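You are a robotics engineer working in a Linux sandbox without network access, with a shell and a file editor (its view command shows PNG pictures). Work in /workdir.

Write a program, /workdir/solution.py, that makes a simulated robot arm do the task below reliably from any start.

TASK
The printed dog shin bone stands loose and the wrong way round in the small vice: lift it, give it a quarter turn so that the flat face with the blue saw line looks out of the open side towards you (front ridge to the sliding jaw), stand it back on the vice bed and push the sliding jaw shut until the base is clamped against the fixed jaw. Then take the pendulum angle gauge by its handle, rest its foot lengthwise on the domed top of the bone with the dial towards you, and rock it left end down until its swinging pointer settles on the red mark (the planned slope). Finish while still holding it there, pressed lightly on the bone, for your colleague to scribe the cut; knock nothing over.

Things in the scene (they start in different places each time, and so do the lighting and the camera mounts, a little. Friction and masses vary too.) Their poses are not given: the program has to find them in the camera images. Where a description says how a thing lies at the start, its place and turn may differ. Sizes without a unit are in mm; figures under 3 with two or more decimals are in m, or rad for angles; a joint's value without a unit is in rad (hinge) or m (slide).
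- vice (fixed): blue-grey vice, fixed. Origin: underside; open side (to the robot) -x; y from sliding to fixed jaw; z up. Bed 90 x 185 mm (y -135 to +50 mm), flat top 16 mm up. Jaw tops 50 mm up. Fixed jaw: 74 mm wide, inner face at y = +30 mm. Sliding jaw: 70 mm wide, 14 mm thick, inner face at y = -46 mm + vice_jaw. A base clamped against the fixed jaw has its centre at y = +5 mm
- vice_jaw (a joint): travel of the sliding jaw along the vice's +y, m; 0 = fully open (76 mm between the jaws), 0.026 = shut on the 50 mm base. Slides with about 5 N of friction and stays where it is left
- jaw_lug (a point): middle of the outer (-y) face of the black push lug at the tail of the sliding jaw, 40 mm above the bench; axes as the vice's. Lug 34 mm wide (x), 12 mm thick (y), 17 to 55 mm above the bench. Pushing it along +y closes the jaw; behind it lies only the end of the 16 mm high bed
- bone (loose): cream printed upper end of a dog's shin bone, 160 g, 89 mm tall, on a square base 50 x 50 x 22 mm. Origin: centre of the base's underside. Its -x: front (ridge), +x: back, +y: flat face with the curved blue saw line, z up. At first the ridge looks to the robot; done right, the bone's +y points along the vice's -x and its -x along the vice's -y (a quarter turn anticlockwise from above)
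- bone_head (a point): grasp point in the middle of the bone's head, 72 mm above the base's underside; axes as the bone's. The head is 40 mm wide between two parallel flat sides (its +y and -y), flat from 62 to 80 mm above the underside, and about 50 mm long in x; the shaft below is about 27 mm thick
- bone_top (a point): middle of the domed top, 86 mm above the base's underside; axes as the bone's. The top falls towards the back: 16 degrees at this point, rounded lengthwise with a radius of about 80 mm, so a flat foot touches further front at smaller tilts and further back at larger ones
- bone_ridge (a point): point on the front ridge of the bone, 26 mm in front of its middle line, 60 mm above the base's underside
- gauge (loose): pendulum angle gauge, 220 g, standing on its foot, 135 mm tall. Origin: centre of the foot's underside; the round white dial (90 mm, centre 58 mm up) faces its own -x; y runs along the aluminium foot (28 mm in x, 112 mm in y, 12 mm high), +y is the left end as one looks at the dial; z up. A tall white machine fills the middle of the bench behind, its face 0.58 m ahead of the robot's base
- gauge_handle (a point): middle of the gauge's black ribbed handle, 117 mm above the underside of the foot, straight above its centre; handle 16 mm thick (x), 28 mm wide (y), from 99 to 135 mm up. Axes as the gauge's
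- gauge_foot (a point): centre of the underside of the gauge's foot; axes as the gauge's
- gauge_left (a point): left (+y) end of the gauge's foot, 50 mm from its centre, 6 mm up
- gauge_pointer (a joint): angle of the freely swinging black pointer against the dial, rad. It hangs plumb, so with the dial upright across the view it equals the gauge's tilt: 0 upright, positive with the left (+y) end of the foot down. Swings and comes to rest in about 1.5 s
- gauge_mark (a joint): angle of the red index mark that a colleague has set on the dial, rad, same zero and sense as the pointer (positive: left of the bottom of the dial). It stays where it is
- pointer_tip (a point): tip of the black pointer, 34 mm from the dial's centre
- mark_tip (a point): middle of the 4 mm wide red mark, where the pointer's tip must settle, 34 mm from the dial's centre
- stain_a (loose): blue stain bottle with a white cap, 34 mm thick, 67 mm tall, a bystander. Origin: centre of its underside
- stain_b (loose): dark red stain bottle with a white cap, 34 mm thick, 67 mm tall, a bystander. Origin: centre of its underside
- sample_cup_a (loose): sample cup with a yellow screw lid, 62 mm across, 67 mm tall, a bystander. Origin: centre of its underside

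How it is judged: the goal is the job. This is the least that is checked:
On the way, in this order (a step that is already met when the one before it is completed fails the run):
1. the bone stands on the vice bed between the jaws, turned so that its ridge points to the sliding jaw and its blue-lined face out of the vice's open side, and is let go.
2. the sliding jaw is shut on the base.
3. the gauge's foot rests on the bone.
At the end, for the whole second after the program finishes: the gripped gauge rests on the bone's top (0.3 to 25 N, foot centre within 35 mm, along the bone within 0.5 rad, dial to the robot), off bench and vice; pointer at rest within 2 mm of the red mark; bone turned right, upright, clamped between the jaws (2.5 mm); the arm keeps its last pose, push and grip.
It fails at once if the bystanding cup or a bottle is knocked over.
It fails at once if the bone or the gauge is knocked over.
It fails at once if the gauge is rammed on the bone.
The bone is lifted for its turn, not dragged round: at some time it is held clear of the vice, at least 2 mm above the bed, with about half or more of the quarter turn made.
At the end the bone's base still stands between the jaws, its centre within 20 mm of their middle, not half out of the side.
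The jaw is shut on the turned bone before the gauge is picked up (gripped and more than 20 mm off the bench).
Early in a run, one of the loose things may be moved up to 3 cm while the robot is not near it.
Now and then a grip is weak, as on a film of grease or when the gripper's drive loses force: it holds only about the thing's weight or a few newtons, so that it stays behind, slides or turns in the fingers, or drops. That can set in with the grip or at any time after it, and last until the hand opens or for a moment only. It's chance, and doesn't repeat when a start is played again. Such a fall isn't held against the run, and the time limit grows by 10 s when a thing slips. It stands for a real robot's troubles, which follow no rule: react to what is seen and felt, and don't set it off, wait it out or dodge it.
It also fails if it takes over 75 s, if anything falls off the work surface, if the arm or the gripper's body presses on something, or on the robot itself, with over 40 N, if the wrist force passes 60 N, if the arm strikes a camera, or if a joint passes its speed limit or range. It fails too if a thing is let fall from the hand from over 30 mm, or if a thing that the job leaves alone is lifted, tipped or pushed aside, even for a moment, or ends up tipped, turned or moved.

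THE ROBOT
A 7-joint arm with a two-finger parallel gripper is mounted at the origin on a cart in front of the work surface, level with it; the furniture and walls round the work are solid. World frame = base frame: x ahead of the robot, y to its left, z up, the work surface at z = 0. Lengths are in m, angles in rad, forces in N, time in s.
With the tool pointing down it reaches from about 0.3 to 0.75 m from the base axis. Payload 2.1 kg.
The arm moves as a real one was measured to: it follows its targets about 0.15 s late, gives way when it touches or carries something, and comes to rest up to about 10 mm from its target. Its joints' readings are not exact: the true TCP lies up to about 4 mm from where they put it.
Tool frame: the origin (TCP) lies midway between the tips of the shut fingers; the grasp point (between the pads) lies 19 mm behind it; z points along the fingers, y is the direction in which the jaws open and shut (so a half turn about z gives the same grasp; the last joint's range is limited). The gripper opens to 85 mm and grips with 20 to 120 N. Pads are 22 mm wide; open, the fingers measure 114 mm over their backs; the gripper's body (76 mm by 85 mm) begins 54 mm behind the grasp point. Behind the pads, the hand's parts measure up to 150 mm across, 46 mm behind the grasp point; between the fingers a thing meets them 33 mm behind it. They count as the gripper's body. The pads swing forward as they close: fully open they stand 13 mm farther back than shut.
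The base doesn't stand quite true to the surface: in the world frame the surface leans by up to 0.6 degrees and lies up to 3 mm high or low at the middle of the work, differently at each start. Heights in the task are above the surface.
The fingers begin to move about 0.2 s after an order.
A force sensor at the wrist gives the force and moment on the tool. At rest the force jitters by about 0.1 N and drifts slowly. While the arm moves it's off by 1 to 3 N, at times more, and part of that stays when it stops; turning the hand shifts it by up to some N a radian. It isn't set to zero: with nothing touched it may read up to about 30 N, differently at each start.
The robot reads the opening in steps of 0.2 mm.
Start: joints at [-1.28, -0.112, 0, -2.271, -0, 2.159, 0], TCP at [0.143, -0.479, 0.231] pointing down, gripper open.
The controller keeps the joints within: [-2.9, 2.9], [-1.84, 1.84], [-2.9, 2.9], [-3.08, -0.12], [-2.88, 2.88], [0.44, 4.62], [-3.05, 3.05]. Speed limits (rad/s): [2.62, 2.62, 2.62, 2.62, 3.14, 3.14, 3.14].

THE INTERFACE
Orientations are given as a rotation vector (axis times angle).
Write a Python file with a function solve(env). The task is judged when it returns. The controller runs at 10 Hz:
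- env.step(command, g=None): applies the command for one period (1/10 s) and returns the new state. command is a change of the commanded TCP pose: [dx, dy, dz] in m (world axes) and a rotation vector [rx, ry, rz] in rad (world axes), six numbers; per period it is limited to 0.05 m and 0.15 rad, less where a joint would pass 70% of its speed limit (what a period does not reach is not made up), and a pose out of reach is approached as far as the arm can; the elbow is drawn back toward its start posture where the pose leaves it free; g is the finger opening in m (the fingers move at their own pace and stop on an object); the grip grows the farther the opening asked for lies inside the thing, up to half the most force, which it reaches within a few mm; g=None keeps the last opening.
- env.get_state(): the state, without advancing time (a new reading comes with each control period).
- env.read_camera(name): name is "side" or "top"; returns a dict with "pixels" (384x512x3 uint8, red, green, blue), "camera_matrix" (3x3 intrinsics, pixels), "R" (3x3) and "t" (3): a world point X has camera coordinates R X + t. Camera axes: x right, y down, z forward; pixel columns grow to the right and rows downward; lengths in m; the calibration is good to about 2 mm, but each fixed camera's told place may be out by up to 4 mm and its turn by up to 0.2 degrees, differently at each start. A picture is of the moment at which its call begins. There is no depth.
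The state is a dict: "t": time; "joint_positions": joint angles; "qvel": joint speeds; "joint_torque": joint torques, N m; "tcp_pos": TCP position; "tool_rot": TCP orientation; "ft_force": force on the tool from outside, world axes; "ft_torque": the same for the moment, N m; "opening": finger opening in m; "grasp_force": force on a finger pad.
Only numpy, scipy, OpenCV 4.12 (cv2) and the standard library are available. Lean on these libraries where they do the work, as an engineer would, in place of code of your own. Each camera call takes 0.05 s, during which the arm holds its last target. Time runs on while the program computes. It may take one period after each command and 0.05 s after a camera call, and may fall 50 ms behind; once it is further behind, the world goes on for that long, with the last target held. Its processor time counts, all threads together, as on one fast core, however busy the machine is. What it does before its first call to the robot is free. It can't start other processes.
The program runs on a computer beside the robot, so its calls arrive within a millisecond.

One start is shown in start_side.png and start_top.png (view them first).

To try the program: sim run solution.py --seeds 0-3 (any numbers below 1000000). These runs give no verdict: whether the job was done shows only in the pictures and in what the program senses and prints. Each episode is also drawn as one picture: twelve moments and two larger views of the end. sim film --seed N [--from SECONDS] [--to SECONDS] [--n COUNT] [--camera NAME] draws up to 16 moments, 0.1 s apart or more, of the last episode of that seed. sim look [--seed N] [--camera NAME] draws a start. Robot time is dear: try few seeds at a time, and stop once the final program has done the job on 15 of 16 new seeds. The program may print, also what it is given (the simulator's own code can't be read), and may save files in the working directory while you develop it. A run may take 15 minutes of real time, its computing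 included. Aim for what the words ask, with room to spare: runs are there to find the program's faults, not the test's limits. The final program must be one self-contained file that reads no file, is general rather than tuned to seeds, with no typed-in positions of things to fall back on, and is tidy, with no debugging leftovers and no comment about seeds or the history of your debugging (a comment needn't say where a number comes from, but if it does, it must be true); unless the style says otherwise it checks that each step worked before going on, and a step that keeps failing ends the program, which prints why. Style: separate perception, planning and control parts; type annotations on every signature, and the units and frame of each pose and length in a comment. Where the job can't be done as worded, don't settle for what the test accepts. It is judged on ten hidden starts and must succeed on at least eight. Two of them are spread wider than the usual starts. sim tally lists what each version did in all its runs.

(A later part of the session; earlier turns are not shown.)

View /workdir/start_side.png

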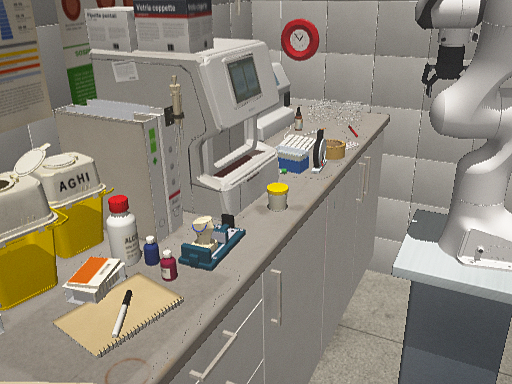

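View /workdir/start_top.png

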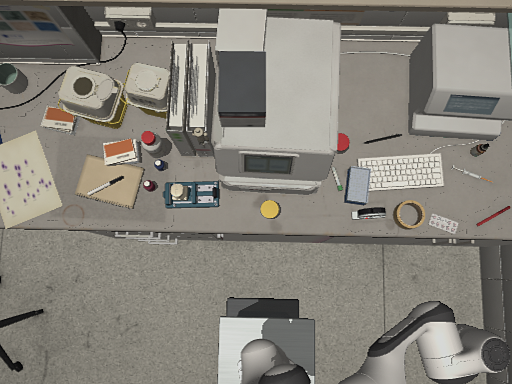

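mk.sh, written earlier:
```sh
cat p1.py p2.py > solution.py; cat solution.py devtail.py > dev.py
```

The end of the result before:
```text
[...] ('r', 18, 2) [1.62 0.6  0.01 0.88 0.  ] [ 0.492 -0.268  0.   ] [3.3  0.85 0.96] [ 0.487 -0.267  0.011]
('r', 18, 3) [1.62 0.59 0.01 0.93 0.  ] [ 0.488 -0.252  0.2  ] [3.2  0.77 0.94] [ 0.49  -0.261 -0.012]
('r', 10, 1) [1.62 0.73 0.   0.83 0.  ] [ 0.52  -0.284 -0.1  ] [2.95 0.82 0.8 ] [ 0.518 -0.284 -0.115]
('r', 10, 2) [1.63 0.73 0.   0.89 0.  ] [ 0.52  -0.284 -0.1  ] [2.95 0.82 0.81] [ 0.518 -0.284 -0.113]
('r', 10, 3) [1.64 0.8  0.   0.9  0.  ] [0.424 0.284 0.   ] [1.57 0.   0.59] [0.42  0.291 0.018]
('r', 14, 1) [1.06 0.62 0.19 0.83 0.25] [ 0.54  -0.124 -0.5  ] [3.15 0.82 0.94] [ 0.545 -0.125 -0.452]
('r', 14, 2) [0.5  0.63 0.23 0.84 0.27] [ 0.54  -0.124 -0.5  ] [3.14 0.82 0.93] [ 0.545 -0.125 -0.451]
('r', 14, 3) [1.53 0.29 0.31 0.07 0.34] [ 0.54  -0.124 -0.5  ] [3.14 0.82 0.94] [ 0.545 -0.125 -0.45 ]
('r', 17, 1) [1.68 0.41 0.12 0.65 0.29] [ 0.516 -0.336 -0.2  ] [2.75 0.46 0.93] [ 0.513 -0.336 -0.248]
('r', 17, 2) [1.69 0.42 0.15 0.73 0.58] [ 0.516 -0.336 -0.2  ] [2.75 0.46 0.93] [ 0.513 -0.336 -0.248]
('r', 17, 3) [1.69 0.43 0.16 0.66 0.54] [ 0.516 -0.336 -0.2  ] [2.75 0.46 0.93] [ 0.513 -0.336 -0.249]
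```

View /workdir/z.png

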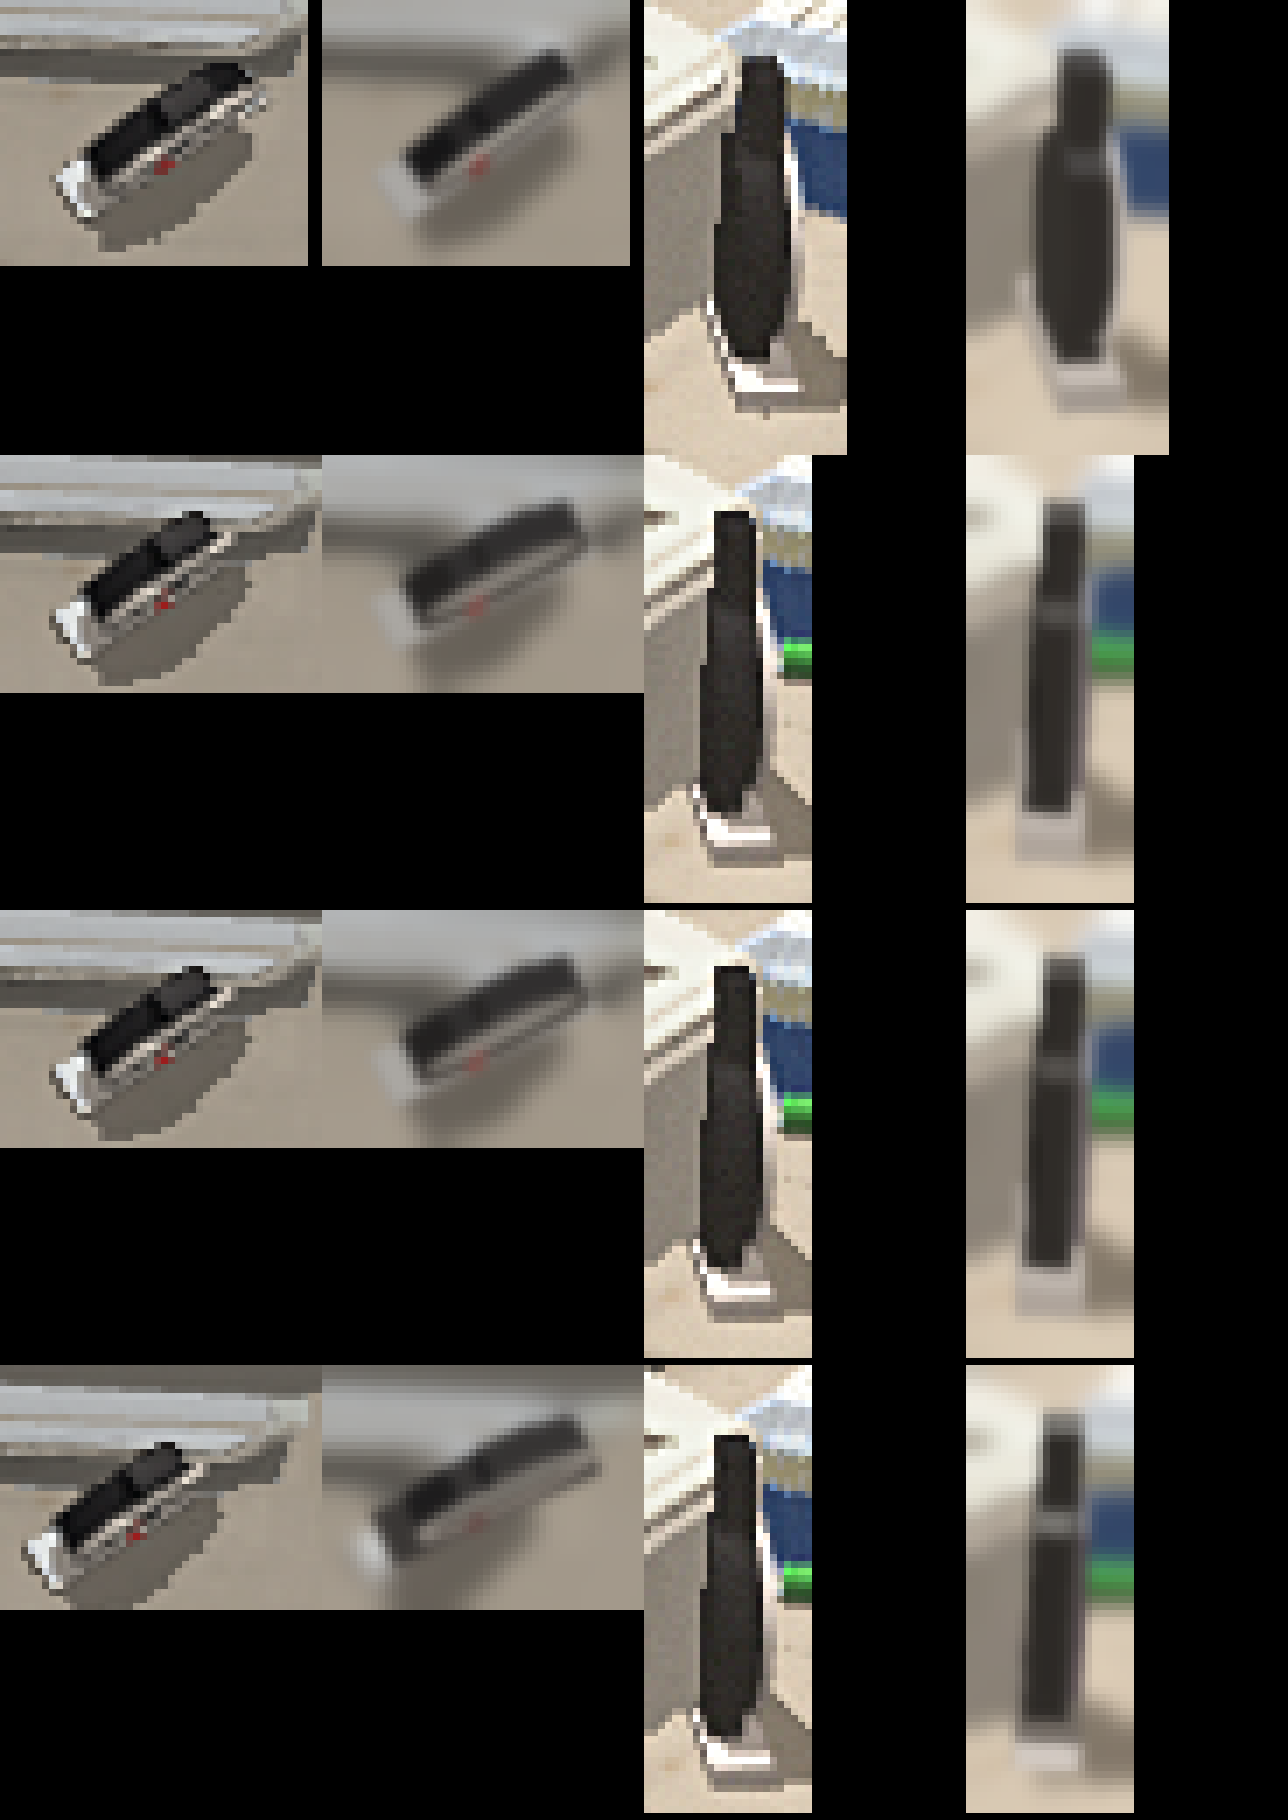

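```bash
cd /workdir && cat p1.py
```

```bash
cd /workdir && cat p2.py
```

```bash
cd /workdir && cat mk.sh devtail.py util.py b1.py b4.py b8.py b7.py; ls; ls d | head -80; sim tally
```

```text
"""Turn a printed shin bone in its vice, clamp it, and hold an angle gauge on it at the marked slope.

Parts: geometry helpers, PERCEPTION (pictures -> poses), PLANNING (poses -> hand poses),
CONTROL (hand poses -> robot commands) and the JOB that strings them together.

Lengths are in m, angles in rad, forces in N and times in s, unless a name or comment says mm or px.
A Pose is a 4x4 matrix; "a in b" takes coordinates in frame a to frame b. World: x ahead, y left, z up.
The frames of the vice, bone, gauge and tool (TCP) are those of the task description.
"""
from __future__ import annotations

from dataclasses import dataclass, replace
from itertools import product
from typing import Any, Callable, Iterable, Iterator, Sequence, TypeVar

import cv2
import numpy as np
from scipy.ndimage import map_coordinates
from scipy.spatial import ConvexHull
from scipy.spatial.transform import Rotation, Slerp

Array = np.ndarray
Pose = np.ndarray
Numbers = Sequence[float] | np.ndarray
Option = TypeVar("Option")

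MM = 1e-3
UP = np.array([0.0, 0.0, 1.0])      # world
QUARTER = np.pi / 2

BED_TOP = 0.016          # m, vice z
JAW_TOP = 0.050          # m, vice z
FIXED_FACE = 0.030       # m, vice y of the fixed jaw's inner face
SLIDING_FACE = -0.046    # m, vice y of the sliding jaw's inner face when fully open
LUG_FACE = -0.124        # m, vice y of the lug's outer face when fully open
LUG_TOP = 0.055          # m, vice z
JAW_SHUT = 0.026         # m, jaw travel when shut on the base
CLAMPED_Y = 0.005        # m, vice y of the centre of a clamped base
HEAD_WIDTH = 0.040       # m, bone y
DOME_TOP = 0.086         # m, bone z of the middle of the domed top
DOME_SLOPE = np.radians(16)   # of the dome at its middle, falling towards bone +x
DOME_RADIUS = 0.080      # m
HANDLE_WIDTH = 0.028     # m, gauge y
DIAL_HEIGHT = 0.058      # m, gauge z of the dial's centre


class Failure(Exception):
    """The job cannot go on; the message says why."""


def pose(xyz: Numbers = (0, 0, 0), rotvec: Numbers = (0, 0, 0)) -> Pose:
    """A frame at xyz (m), turned by rotvec (rad), both in its parent's axes."""
    frame = np.eye(4)
    frame[:3, :3] = cv2.Rodrigues(np.array(rotvec, float))[0]
    frame[:3, 3] = xyz
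    return frame


def upright(x: float, y: float, z: float, yaw: float) -> Pose:
    """A frame at (x, y, z) (m, parent's axes), turned about the parent's z only."""
    return pose((x, y, z), (0, 0, yaw))


def shifted(frame: Pose, by: Numbers) -> Pose:
    """The frame moved by a vector (m, parent's axes)."""
    return pose(by) @ frame


def apply(frame: Pose, points: Numbers) -> Array:
    """Points (m, ... x 3) given in the frame, expressed in its parent."""
    return np.asarray(points) @ frame[:3, :3].T + frame[:3, 3]


def yaw_of(frame: Pose) -> float:
    """Heading of the frame's x axis about its parent's z."""
    return float(np.arctan2(frame[1, 0], frame[0, 0]))


def difference(a: Pose, b: Pose) -> Array:
    """The shift (m) and rotation vector (rad), in the parent's axes, that take b to a."""
    return np.r_[a[:3, 3] - b[:3, 3], Rotation.from_matrix(a[:3, :3] @ b[:3, :3].T).as_rotvec()]


def dome_point(slope: float) -> Array:
    """Where the dome has the given slope (m, bone frame)."""
    return np.array([DOME_RADIUS * (np.sin(slope) - np.sin(DOME_SLOPE)), 0,
                     DOME_TOP + DOME_RADIUS * (np.cos(slope) - np.cos(DOME_SLOPE))])


# ======================================================================================================
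# PERCEPTION: things are only a few dozen pixels across, so each is located by drawing a model of it
# and moving the model until the drawing matches the picture.
# ======================================================================================================

# Rough RGB of each paint; the actual shades are learnt from every picture.
PAINTS = {"teal": (50, 85, 95), "steel": (190, 190, 190), "plate": (120, 115, 115), "black": (28, 28, 30),
          "cream": (200, 190, 150), "bezel": (150, 150, 150), "blue": (40, 60, 200), "dial": (170, 165, 150),
          "ticks": (120, 118, 105), "red": (190, 25, 25), "pointer": (40, 42, 45)}
UNSHADED = ("blue", "dial", "ticks", "red", "pointer")
SHADES = 6               # one shade of a paint per axis direction that a face can look in
LABELS = 1 + SHADES * len(PAINTS)   # label 0 is the background
# RGB -> brightness and two colour differences, the channels in which pictures are compared.
CHANNELS = np.array([[1 / 3, 1 / 3, 1 / 3], [0.7, 0, -0.7], [-0.4, 0.8, -0.4]], np.float32).T


class Solid:
    """A convex piece of a model. Pieces are drawn layer by layer, and far to near within a layer."""

    def __init__(self, paint: str, corners_mm: Sequence[Numbers], layer: int = 0) -> None:
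        self.corners = np.asarray(corners_mm, float) * MM    # m, in the thing's frame
        self.centre = self.corners.mean(0)
        self.layer = layer
        hull = ConvexHull(self.corners)
        self.planes, plane_of = np.unique(hull.equations.round(6) + 0.0, axis=0, return_inverse=True)
        self.faces = []
        for k, plane in enumerate(self.planes):
            ring = np.unique(hull.simplices[plane_of.ravel() == k])
            spokes = self.corners[ring] - self.corners[ring].mean(0)
            around = np.arctan2(np.cross(spokes[0], spokes) @ plane[:3], spokes @ spokes[0])
            self.faces.append(ring[np.argsort(around)])
        shade = np.argmax(np.c_[self.planes[:, :3], -self.planes[:, :3]], axis=1) * (paint not in UNSHADED)
        self.labels = (1 + SHADES * list(PAINTS).index(paint) + shade).tolist()


Scene = list[tuple[list[Solid], Pose]]      # models, each with its pose in the world


def block(paint: str, x: Numbers, y: Numbers, z: Numbers, layer: int = 0, chamfer: float = 0) -> Solid:
    """A box between the given limits (mm, thing's frame), its upright edges cut off by chamfer (mm)."""
    outline = [(a, b) for a in x for b in (y[0] + chamfer, y[1] - chamfer)]
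    outline += [(a, b) for a in (x[0] + chamfer, x[1] - chamfer) for b in y]
    return Solid(paint, sorted({(a, b, c) for a, b in outline for c in z}), layer)


def wheel(paint: str, x: Numbers, radii: Numbers, z: float, angles: Numbers, layer: int = 0) -> Solid:
    """A disc or sector about an axis along x at height z (mm, thing's frame); angles count from below."""
    return Solid(paint, [(a, r * np.sin(t), z - r * np.cos(t)) for a in x for r in radii for t in angles], layer)


def circle(count: int) -> Array:
    """Evenly spaced angles round a circle."""
    return np.linspace(0, 2 * np.pi, count, endpoint=False)


def bone_model() -> list[Solid]:
    """The bone (mm, bone frame): its base, then a loft through four cross-sections."""
    def section(front: float, back: float, half_width: float, z: float) -> list[Numbers]:
        half = [(front, 0.15), (0.75 * front, 0.7), (0.42 * front, 1), (0.5 * back, 1), (back, 0.5)]
        return [(x, side * share * half_width, z) for x, share in half for side in (-1, 1)]

    top = [(x, y, dome_point(np.arcsin(np.sin(DOME_SLOPE) + x * MM / DOME_RADIUS))[2] / MM)
           for x, y, _ in section(-24, 22, 20, 0) + [(0, -20, 0), (0, 20, 0)]]
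    sections = [section(-19, 17, 13.5, 22), section(-21, 15, 12.5, 44), section(-28, 23, 20, 64), top]
    return [block("cream", (-25, 25), (-25, 25), (0, 22), chamfer=2.5)] + [
        Solid("cream", low + high) for low, high in zip(sections, sections[1:])]


def saw_line_model() -> list[Solid]:
    """The blue arc on the bone's +y face (mm, bone frame), following the face's rounded ends."""
    def point(angle: float, radius: float, y: float) -> Numbers:
        x = radius * np.sin(angle)
        return x, y - 0.6 * max(0, abs(x) - 11), 81 - radius * np.cos(angle)

    angles = np.linspace(-1.3, 1.3, 7)
    return [Solid("blue", [point(a, r, y) for a in ends for r in (17.8, 19.8) for y in (20, 20.4)], 1)
            for ends in zip(angles, angles[1:])]


# All in mm. VICE and JAW (fully open) are in the vice frame, GAUGE in the gauge frame;
# POINTER and MARK hang from the dial's centre, in the gauge's axes at angle zero.
VICE = [block("teal", (-45, 45), (-135, 50), (0, 16), -3, chamfer=2),
        block("steel", (-29.5, -25), (-128, 30), (16, 16.3), -2), block("steel", (25, 29.5), (-128, 30), (16, 16.3), -2),
        block("teal", (-37, 37), (31, 45.5), (16, 50)), block("plate", (-35, 35), (30, 31), (18, 49)),
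        block("teal", (-10.5, 10.5), (45.5, 55), (4, 33.5))]
JAW = [block("steel", (-30, -8), (-115, -60), (17, 21.5), -1), block("steel", (8, 30), (-115, -60), (17, 21.5), -1),
       block("teal", (-35, 35), (-60, -47), (17, 50)), block("plate", (-33, 33), (-47, -46), (18, 49)),
       block("teal", (-7, 7), (-112, -60), (17, 31)), block("black", (-17, 17), (-124, -112), (17, 55), chamfer=2)]
BONE = bone_model()
SAW_LINE = saw_line_model()
GAUGE = [block("steel", (-14, 14), (-56, 56), (0, 12), -1), block("black", (-8, 10), (-32, 32), (12, 35)),
         block("black", (-8, 8), (-14, 14), (102, 135)),
         wheel("black", (-8, 10), [45], 58, circle(20)), wheel("bezel", (-13, -8), [46], 58, circle(20))]
DIAL = [wheel("dial", (-9.2, -9), [40], 58, circle(20), 1)] + [
    wheel("ticks", (-9.3, -9.2), (36.8, 39), 58, (a, a + 0.35), 2) for a in np.arange(-3, 3) * 0.35]
POINTER = [wheel("pointer", (-12.1, -11.3), [4.4], 0, circle(10), 4),
           wheel("pointer", (-12.5, -11.7), [5], -19, circle(10), 4),
           Solid("pointer", [(x, side * y, z) for x in (-12.5, -11.5) for side in (-1, 1)
                             for y, z in ((1.6, 0), (1, -34.8))], 4)]
MARK = [block("red", (-10.8, -9.8), (-2, 2), (-40.5, -29.5), 3),
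        block("red", (-15.2, -12.7), (-4, 4), (-45.7, -40.8), 5)]
# m, world: outline of the machine's tray and screen, which hide the bench behind them from above.
OVERHANG = np.array([(x, side * y, z) for x, y in ((0.572, 0.14), (0.59, 0.172), (0.8, 0.172))
                     for side in (-1, 1) for z in (0.09, 0.27)])


@dataclass(frozen=True)
class View:
    """One picture and its camera."""
    pixels: Array        # rows x columns x RGB
    lens: Array          # 3x3 intrinsics, px
    world: Pose          # world in camera frame
    from_above: bool

    @property
    def eye(self) -> Array:
        """The camera's place (m, world)."""
        return np.linalg.inv(self.world)[:3, 3]

    def project(self, points: Numbers) -> Array:
        """Pixels (column, row) of points (m, world)."""
        ray = apply(self.world, points) @ self.lens.T
        return ray[..., :2] / ray[..., 2:]

    def at_height(self, pixels: Array, z: float) -> Array:
        """The points (m, world) at height z that the pixels (n x 2: column, row) show."""
        ray = np.c_[pixels, np.ones(len(pixels))] @ np.linalg.inv(self.lens).T @ self.world[:3, :3]
        return self.eye + ray * (z - self.eye[2]) / ray[:, 2:]

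    def sample(self, image: Array, points: Array) -> Array:
        """Values of a one-channel image of this view at points (m, world)."""
        return map_coordinates(image, np.moveaxis(self.project(points)[..., ::-1], -1, 0), order=1)

    def moved(self, by: Numbers) -> View:
        """The same picture with the camera's place corrected by a vector (m, world)."""
        return replace(self, world=self.world @ pose(-np.asarray(by)))

    def hidden(self) -> Array:
        """Mask of the pixels in which the machine may stand in front of things on the bench."""
        mask = np.zeros(self.pixels.shape[:2], np.uint8)
        if self.from_above:
            cv2.fillConvexPoly(mask, cv2.convexHull(np.rint(self.project(OVERHANG)).astype(np.int32)), 1)
        return mask > 0

    def balanced(self) -> Array:
        """Red, green and blue planes scaled so that the bench is neutral grey."""
        tint = np.median([self.sample(self.pixels[..., k], bench_grid(0.02)) for k in range(3)], axis=1)
        return np.moveaxis(cv2.GaussianBlur(self.pixels, (3, 3), 0.6) * (tint.mean() / tint), -1, 0)


def disc_kernel(radius: int) -> Array:
    """A round morphology kernel (radius in px)."""
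    return cv2.getStructuringElement(cv2.MORPH_ELLIPSE, (2 * radius + 1, 2 * radius + 1))


class Patch:
    """The part of a picture round a scene, in which drawings of the scene are compared with it."""
    FINE = 4             # drawing resolution, samples per px

    def __init__(self, view: View, scene: Scene, margin: int = 6) -> None:
        self.view = view
        outline = view.project(np.vstack([apply(frame, s.corners) for solids, frame in scene for s in solids]))
        size = view.pixels.shape[1::-1]
        self.low = np.clip(np.floor(outline.min(0)) - margin, 0, size).astype(int)    # px
        high = np.clip(np.ceil(outline.max(0)) + margin, 0, size).astype(int)
        if (high - self.low).min() <= 2 * margin:
            raise Failure("a thing to be measured is out of the camera's view")
        window = np.s_[self.low[1]:high[1], self.low[0]:high[0]]
        self.raw = view.pixels[window].astype(np.float32)
        self.visible = ~view.hidden()[window]
        self.seen = self.soften(self.raw)
        self.shape = self.raw.shape[:2]
        self.learn(scene, 100)

    @staticmethod
    def soften(image: Array) -> Array:
        """Blur away the camera's sharpening and jagged edges."""
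        return cv2.GaussianBlur(image, (5, 5), 0.7).reshape(image.shape)

    def labels(self, scene: Scene) -> Array:
        """A fine drawing of the scene that holds each face's label."""
        queue = []
        for solids, frame in scene:
            in_camera = self.view.world @ frame
            eye = np.append(-in_camera[:3, 3] @ in_camera[:3, :3], 1)
            to_image = self.view.lens @ in_camera[:3]
            for solid in solids:
                ray = solid.corners @ to_image[:, :3].T + to_image[:, 3]
                fine = (ray[:, :2] / ray[:, 2:] - self.low + 0.5) * self.FINE - 0.5
                depth = in_camera[2, :3] @ solid.centre + in_camera[2, 3]
                queue.append((solid.layer, -depth, solid, np.rint(16 * fine).astype(np.int32), solid.planes @ eye))
        canvas = np.zeros(np.multiply(self.shape, self.FINE), np.uint8)
        for _, _, solid, corners, facing in sorted(queue, key=lambda item: item[:2]):
            for k in np.flatnonzero(facing > 0):
                cv2.fillConvexPoly(canvas, corners[solid.faces[k]], solid.labels[k], shift=4)
        return canvas

    def learn(self, scene: Scene, tie: float) -> None:
        """Learn the background and the faces' colours; tie says how alike a paint's shades must stay."""
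        labels = self.labels(scene)
        rows, columns = np.indices(labels.shape) // self.FINE
        cover = np.bincount(((rows * self.shape[1] + columns) * LABELS + labels).ravel(),
                            minlength=self.shape[0] * self.shape[1] * LABELS)
        cover = cover.reshape(*self.shape, LABELS).astype(np.float32) / self.FINE ** 2
        inside = (cover[..., 0] < 1).astype(np.uint8)
        self.compared = self.visible & (cv2.dilate(inside, disc_kernel(3)) > 0)

        outside = (1 - cv2.dilate(inside, disc_kernel(2))).astype(np.float32)[..., None]
        known = np.dstack([self.raw * outside, outside])
        spread = cv2.GaussianBlur(known, (0, 0), 1.5) + 0.01 * cv2.GaussianBlur(known, (0, 0), 6)
        self.background = spread[..., :3] / (spread[..., 3:] + 1e-9)

        used = 1 + np.flatnonzero(cover[..., 1:].any((0, 1)))
        share = self.soften(cover[..., used])[self.compared]
        rest = (self.seen - self.soften(cover[..., :1] * self.background))[self.compared]
        self.palette = np.zeros((LABELS, 4), np.float32)      # RGB and the background's share
        self.palette[0, 3] = 1
        self.palette[1:, :3] = np.repeat(list(PAINTS.values()), SHADES, axis=0)
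        usual = self.palette[used, :3]
        same_paint = np.equal.outer((used - 1) // SHADES, (used - 1) // SHADES)
        stiffness = (0.3 + tie) * np.eye(len(used)) - tie * same_paint / same_paint.sum(0)
        change = np.linalg.solve(share.T @ share + stiffness, share.T @ (rest - share @ usual))
        self.palette[used, :3] = (usual + change).clip(0, 255)

    def focus(self, scene: Scene) -> None:
        """Compare only the pixels on and next to this part of the scene."""
        drawn = cv2.resize((self.labels(scene) > 0) * 1.0, self.shape[::-1], interpolation=cv2.INTER_AREA)
        self.compared = cv2.dilate((drawn > 0).astype(np.uint8), disc_kernel(2)) > 0

    def draw(self, scene: Scene) -> Array:
        """The scene as the camera should see it."""
        small = cv2.resize(self.palette.take(self.labels(scene), axis=0), self.shape[::-1], interpolation=cv2.INTER_AREA)
        return self.soften(small[..., :3] + small[..., 3:] * self.background)

    def misfit(self, scene: Scene, everywhere: bool = False) -> Array:
        """Drawing minus picture (grey levels), with large differences such as shadows played down."""
        error = self.draw(scene) - self.seen
        error = (error[self.visible if everywhere else self.compared] @ CHANNELS).ravel()
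        return error / np.sqrt(np.sqrt(1 + (error / 15) ** 2))


def fit(views: Sequence[View], build: Callable[[Array], Scene], guess: Numbers, steps: Numbers,
        ties: Numbers = (100, 30, 5), focus: slice | None = None) -> tuple[Array, float]:
    """Refine the parameters of build() by Gauss-Newton; steps are changes worth about a pixel.

    There is one round for each of ties (see Patch.learn). focus picks the scene's models that alone count.
    Returns the parameters and the remaining misfit (RMS grey levels).
    """
    values, steps = np.array(guess, float), np.array(steps, float)
    patches = [Patch(view, build(values)) for view in views]

    def misfit(trial: Array) -> Array:
        scene = build(trial)
        return np.concatenate([patch.misfit(scene) for patch in patches])

    for tie in ties:
        for patch in patches:
            patch.learn(build(values), tie)
            if focus:
                patch.focus(build(values)[focus])
        slope = np.array([misfit(values + step) - misfit(values - step) for step in np.diag(steps / 2)])
        solver = np.linalg.solve(slope @ slope.T + 100 * np.eye(len(steps)), slope)
        for _ in range(3):
            values = values - steps * np.clip(solver @ misfit(values), -2, 2)
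    return values, float(np.sqrt(np.mean(misfit(values) ** 2)))


def best_match(patches: Sequence[Patch], build: Callable[[Array], Scene], trials: Iterable[Numbers]) -> Array:
    """Of the trial parameters, those whose drawing is most like the pictures."""
    def cost(trial: Numbers) -> float:
        scene = build(np.asarray(trial))
        return sum(float(np.sum(patch.misfit(scene, everywhere=True) ** 2)) for patch in patches)

    return np.array(min(trials, key=cost), float)


@dataclass(frozen=True)
class Setup:
    """The vice and what is in it."""
    vice: Pose           # in world
    jaw: float           # m, travel of the sliding jaw
    bone: Pose           # in vice frame
    misfit: float = 0.0  # RMS grey levels between model and pictures

    def scene(self, eye: Array) -> Scene:
        """The models to draw for a camera at eye (m, world)."""
        bone = self.vice @ self.bone
        line_shows = (eye - bone[:3, 3]) @ bone[:3, 1] > 0.15
        return [(VICE, self.vice), (JAW, self.vice @ pose((0, self.jaw, 0))),
                (BONE + SAW_LINE if line_shows else BONE, bone)]


def bench_grid(step: float) -> Array:
    """Places (m, world, n x 3), step (m) apart, on the strip of bench within the arm's reach."""
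    return np.mgrid[0.40:0.66:step, -0.6:0.6:step, 0:1].reshape(3, -1).T


def spot_vice(top: View) -> Array:
    """Rough x, y (m, world) and yaw of the vice: where a blue-grey frame of the bed's size lies on the bench."""
    red, green, blue = top.balanced()
    tint = (np.minimum(green, blue) - red - (blue - 1.15 * green).clip(0)) / (green + 20)
    teal = ((tint - np.median(top.sample(tint, bench_grid(0.02)))) / 0.15).clip(0, 1)
    rim = np.array([(x, y, 16) for x in (-39, 39) for y in range(-125, 50, 20)]        # vice frame
                   + [(x, y, z) for x in (-20, 0, 20) for y, z in ((-130, 16), (-53, 50), (39, 50))]) * MM
    around = np.array([(x, y, 0) for x in (-53, 53) for y in range(-125, 50, 20)]      # vice frame
                      + [(x, y, 0) for x in (-30, 0, 30) for y in (-143, 66)]) * MM
    places = bench_grid(0.004)
    places = places[np.argsort(-top.sample(cv2.blur(teal, (25, 25)), places + (0, -0.04, BED_TOP)))[:900], None]
    yaws = np.arange(-0.7, 0.71, 0.05)
    scores = np.array([top.sample(teal, places + apply(turn, rim)).mean(1)
                       - top.sample(teal, places + apply(turn, around)).mean(1)
                       for turn in (upright(0, 0, 0, yaw) for yaw in yaws)])
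    if scores.max() < 0.35:
        raise Failure("the vice is not to be seen")
    turn, place = np.unravel_index(scores.argmax(), scores.shape)
    return np.r_[places[place, 0, :2], yaws[turn]]


def find_vice(side: View, top: View) -> tuple[Setup, dict[str, Array]]:
    """The vice with its bone, and for each camera the shift (m, world) that makes it agree with that."""
    def setup(p: Array) -> Setup:
        return Setup(upright(p[0], p[1], 0, p[2]), p[3], upright(p[4], p[5], BED_TOP, p[6]))

    def build(p: Array) -> Scene:
        return setup(p).scene(side.eye)

    guess = np.r_[spot_vice(top), 0, 0, -0.002, 0]
    above, misfit = fit([top], build, guess, (0.003, 0.003, 0.04, 0.003, 0.003, 0.003, 0.1))

    def build_at(place: Array) -> Scene:
        return build(np.r_[place, above[2:]])

    nearby = above[:2] + np.array(list(product(np.arange(-2, 3) * 0.005, np.arange(-3, 4) * 0.005)))
    beside = best_match([Patch(side, build(above), margin=12)], build_at, nearby)
    beside, _ = fit([side], build_at, beside, (0.003, 0.003))
    # The side camera is the better one across its line of sight, the top camera along it.
    sight = above[:2] - side.eye[:2]
    along = np.outer(sight, sight) / (sight @ sight)
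    place = above[:2] + (0.2 * along + 0.6 * (np.eye(2) - along)) @ (beside - above[:2])
    ray, side_shift = np.r_[place, JAW_TOP] - side.eye, np.r_[place - beside, 0]
    shifts = {"top": np.r_[place - above[:2], 0], "side": side_shift - ray * (ray @ side_shift) / (ray @ ray)}
    return replace(setup(np.r_[place, above[2:]]), misfit=misfit), shifts


def find_bone(views: Sequence[View], expected: Setup, any_turn: bool = False) -> Setup:
    """The jaw's travel and the standing bone's pose, searched for all over the bed. The side view comes first."""
    def setup(p: Array) -> Setup:
        return Setup(expected.vice, p[0], upright(p[1], p[2], BED_TOP, p[3]))

    def build(p: Array) -> Scene:
        return setup(p).scene(views[0].eye)

    p = np.r_[expected.jaw, expected.bone[:2, 3], yaw_of(expected.bone)]
    patches = [Patch(view, build(p), margin=12) for view in views]
    p = best_match(patches, build, [(jaw, *p[1:]) for jaw in np.linspace(0, JAW_SHUT, 6)])
    p = best_match(patches, build, product([p[0]], np.linspace(-0.036, 0.036, 13), (-0.018, -0.01, -0.002, 0.005), [p[3]]))
    if any_turn:
        p = fit(views, build, p, (0.003, 0.003, 0.003, 0.1), (100,))[0]
        p = best_match(patches, build, [(*p[:3], yaw) for yaw in np.arange(-2, 9) * QUARTER / 6])
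    p, misfit = fit(views, build, p, (0.003, 0.003, 0.003, 0.1))
    return replace(setup(p), misfit=misfit)


def find_cup(top: View) -> Array | None:
    """The place (m, world) of the cup's underside, from its yellow lid; None if it is hidden."""
    red, green, blue = top.balanced()
    yellow = ((np.minimum(red, green) - blue > 0.33 * green) & (green > 0.7 * red)).astype(np.float32)
    lid = disc_kernel(9).astype(np.float32)
    places = bench_grid(0.003)
    share = top.sample(cv2.filter2D(yellow, -1, lid / lid.sum()), places + 0.067 * UP)
    return places[share > share.max() - 0.02].mean(0) if share.max() > 0.55 else None


def gauge_scene(gauge: Pose, eye: Array, pointer: float, mark: float) -> Scene:
    """The gauge (in world) for a camera at eye (m, world). Pointer and mark count from plumb, left positive."""
    hub = gauge @ pose((0, 0, DIAL_HEIGHT))
    if (eye - hub[:3, 3]) @ gauge[:3, 0] > -0.1:
        return [(GAUGE, gauge)]
    plumb = np.arctan2(-gauge[2, 1], gauge[2, 2])
    return [(GAUGE + DIAL, gauge), (POINTER, hub @ pose(rotvec=(plumb + pointer, 0, 0))),
            (MARK, hub @ pose(rotvec=(plumb + mark, 0, 0)))]


def darkness(view: View, radius: int) -> Array:
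    """How much darker (0 to 1) each pixel is than its surroundings within radius (px)."""
    grey = view.pixels.max(axis=2)
    dark = 1 - grey / (cv2.morphologyEx(grey, cv2.MORPH_CLOSE, np.ones((2 * radius + 1,) * 2)) + 1.0)
    return np.where(view.hidden(), np.maximum(dark, 0.3), dark)


def redness(view: View) -> Array:
    """How red (0 to 1) each pixel is."""
    red, green, blue = view.balanced()
    return ((red - np.maximum(green, blue)) / (0.5 * red + 20)).clip(0, 1)


def spot_gauge(side: View, top: View) -> Array | None:
    """Rough x, y (m, world) and yaw at which both cameras see a standing gauge's black handle and rim."""
    handle = np.array([(0, 0, z) for z in (108, 118, 128)]) * MM        # gauge frame, as are the next three
    rim = np.array([(1, 45 * np.sin(a), 58 + 45 * np.cos(a)) for a in (-1.2, -0.9, -0.6, 0.6, 0.9, 1.2)]) * MM
    flanks = np.vstack([rim + (0.020, 0, 0), rim - (0.016, 0, 0)])
    tab = np.array([(-15, 9, 16)]) * MM
    dark_side, dark_top, red_top = darkness(side, 12), darkness(top, 6), cv2.dilate(redness(top), disc_kernel(2))

    places = bench_grid(0.004)[:, None]
    score = side.sample(dark_side, places + handle).mean(1) + top.sample(dark_top, places + handle).mean(1)
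    likely = np.argsort(-score)[:800]
    places, score = places[likely], score[likely]
    yaws = np.arange(-1.5, 1.51, 0.1)
    scores = np.array([score + top.sample(dark_top, places + apply(turn, rim)).mean(1)
                       - 0.5 * top.sample(dark_top, places + apply(turn, flanks)).mean(1)
                       + 0.5 * side.sample(dark_side, places + apply(turn, rim)).mean(1)
                       + 0.5 * top.sample(red_top, places + apply(turn, tab)).mean(1)
                       for turn in (upright(0, 0, 0, yaw) for yaw in yaws)])
    turn, place = np.unravel_index(scores.argmax(), scores.shape)
    return np.r_[places[place, 0, :2], yaws[turn]] if scores.max() > 1.3 else None


def find_gauge(side: View, top: View) -> Pose | None:
    """The gauge (in world) if it stands on the bench."""
    def from_top(p: Array) -> Scene:
        return gauge_scene(upright(p[0], p[1], 0, p[2]), top.eye, 0, 0.2)

    def from_side(offset: Array) -> Scene:
        return gauge_scene(upright(x + offset[0], y, offset[1], yaw), side.eye, 0, 0.2)

    guess = spot_gauge(side, top)
    if guess is None:
        return None
    (x, y, yaw), _ = fit([top], from_top, guess, (0.003, 0.003, 0.06), (100, 100, 100, 30, 5))
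    offset, _ = fit([side], from_side, (0, 0), (0.003, 0.003))
    return upright(x + 0.4 * offset[0], y, 0, yaw)


@dataclass(frozen=True)
class Reading:
    """What the side camera makes of the held gauge."""
    gauge: Pose          # in world
    pointer: float       # rad from plumb, left positive
    mark: float          # rad from plumb, left positive: how much farther the left end has to go down


def read_dial(side: View, expected: Pose) -> Reading | None:
    """Read the dial of the gauge expected at a pose (in world); None if no dial with a red mark is there."""
    def gauge(p: Array) -> Pose:
        return shifted(expected, (p[0], 0, p[1]))

    def build(p: Array) -> Scene:
        return gauge_scene(gauge(p), side.eye, p[2], p[3])

    if len(build(np.zeros(4))) == 1:
        return None
    # Look for a dark plumb pointer on a light face, with red below it.
    hanging = build(np.zeros(4))[1][1]       # in world: the dial's centre, z plumb
    pointer = apply(hanging, np.array([(-12, 0, z) for z in (2, -2, -9, -17, -21)]) * MM)
    face = apply(hanging, np.array([(-12, y, z) for y, z in ((0, 10), (0, 18), (-12, 0), (12, 0), (-13, -16), (13, -16))]) * MM)
    angles = np.arange(-0.5, 0.8, 0.03)
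    marks = np.array([apply(hanging @ pose(rotvec=(angle, 0, 0)), [solid.centre for solid in MARK]) for angle in angles])
    offsets = np.mgrid[-0.024:0.024:0.001, 0:1, -0.04:0.016:0.001].reshape(3, -1).T[:, None]     # m, world
    dark = darkness(side, 4)
    contrast = side.sample(dark, offsets + pointer).mean(1) - side.sample(dark, offsets + face).mean(1)
    likely = np.argsort(-contrast)[:200]
    red = side.sample(redness(side), offsets[likely, None] + marks).mean(2)
    best = int(np.argmax(contrast[likely] + 0.5 * red.max(1)))
    if contrast[likely[best]] < 0.25 or red[best].max() < 0.25:
        return None
    guess = np.r_[offsets[likely[best], 0, ::2], 0, angles[red[best].argmax()]]
    p, _ = fit([side], build, guess, (0.001, 0.001, 0.05, 0.03), (30, 5, 5), focus=slice(1, None))
    return Reading(gauge(p), p[2], p[3])
```

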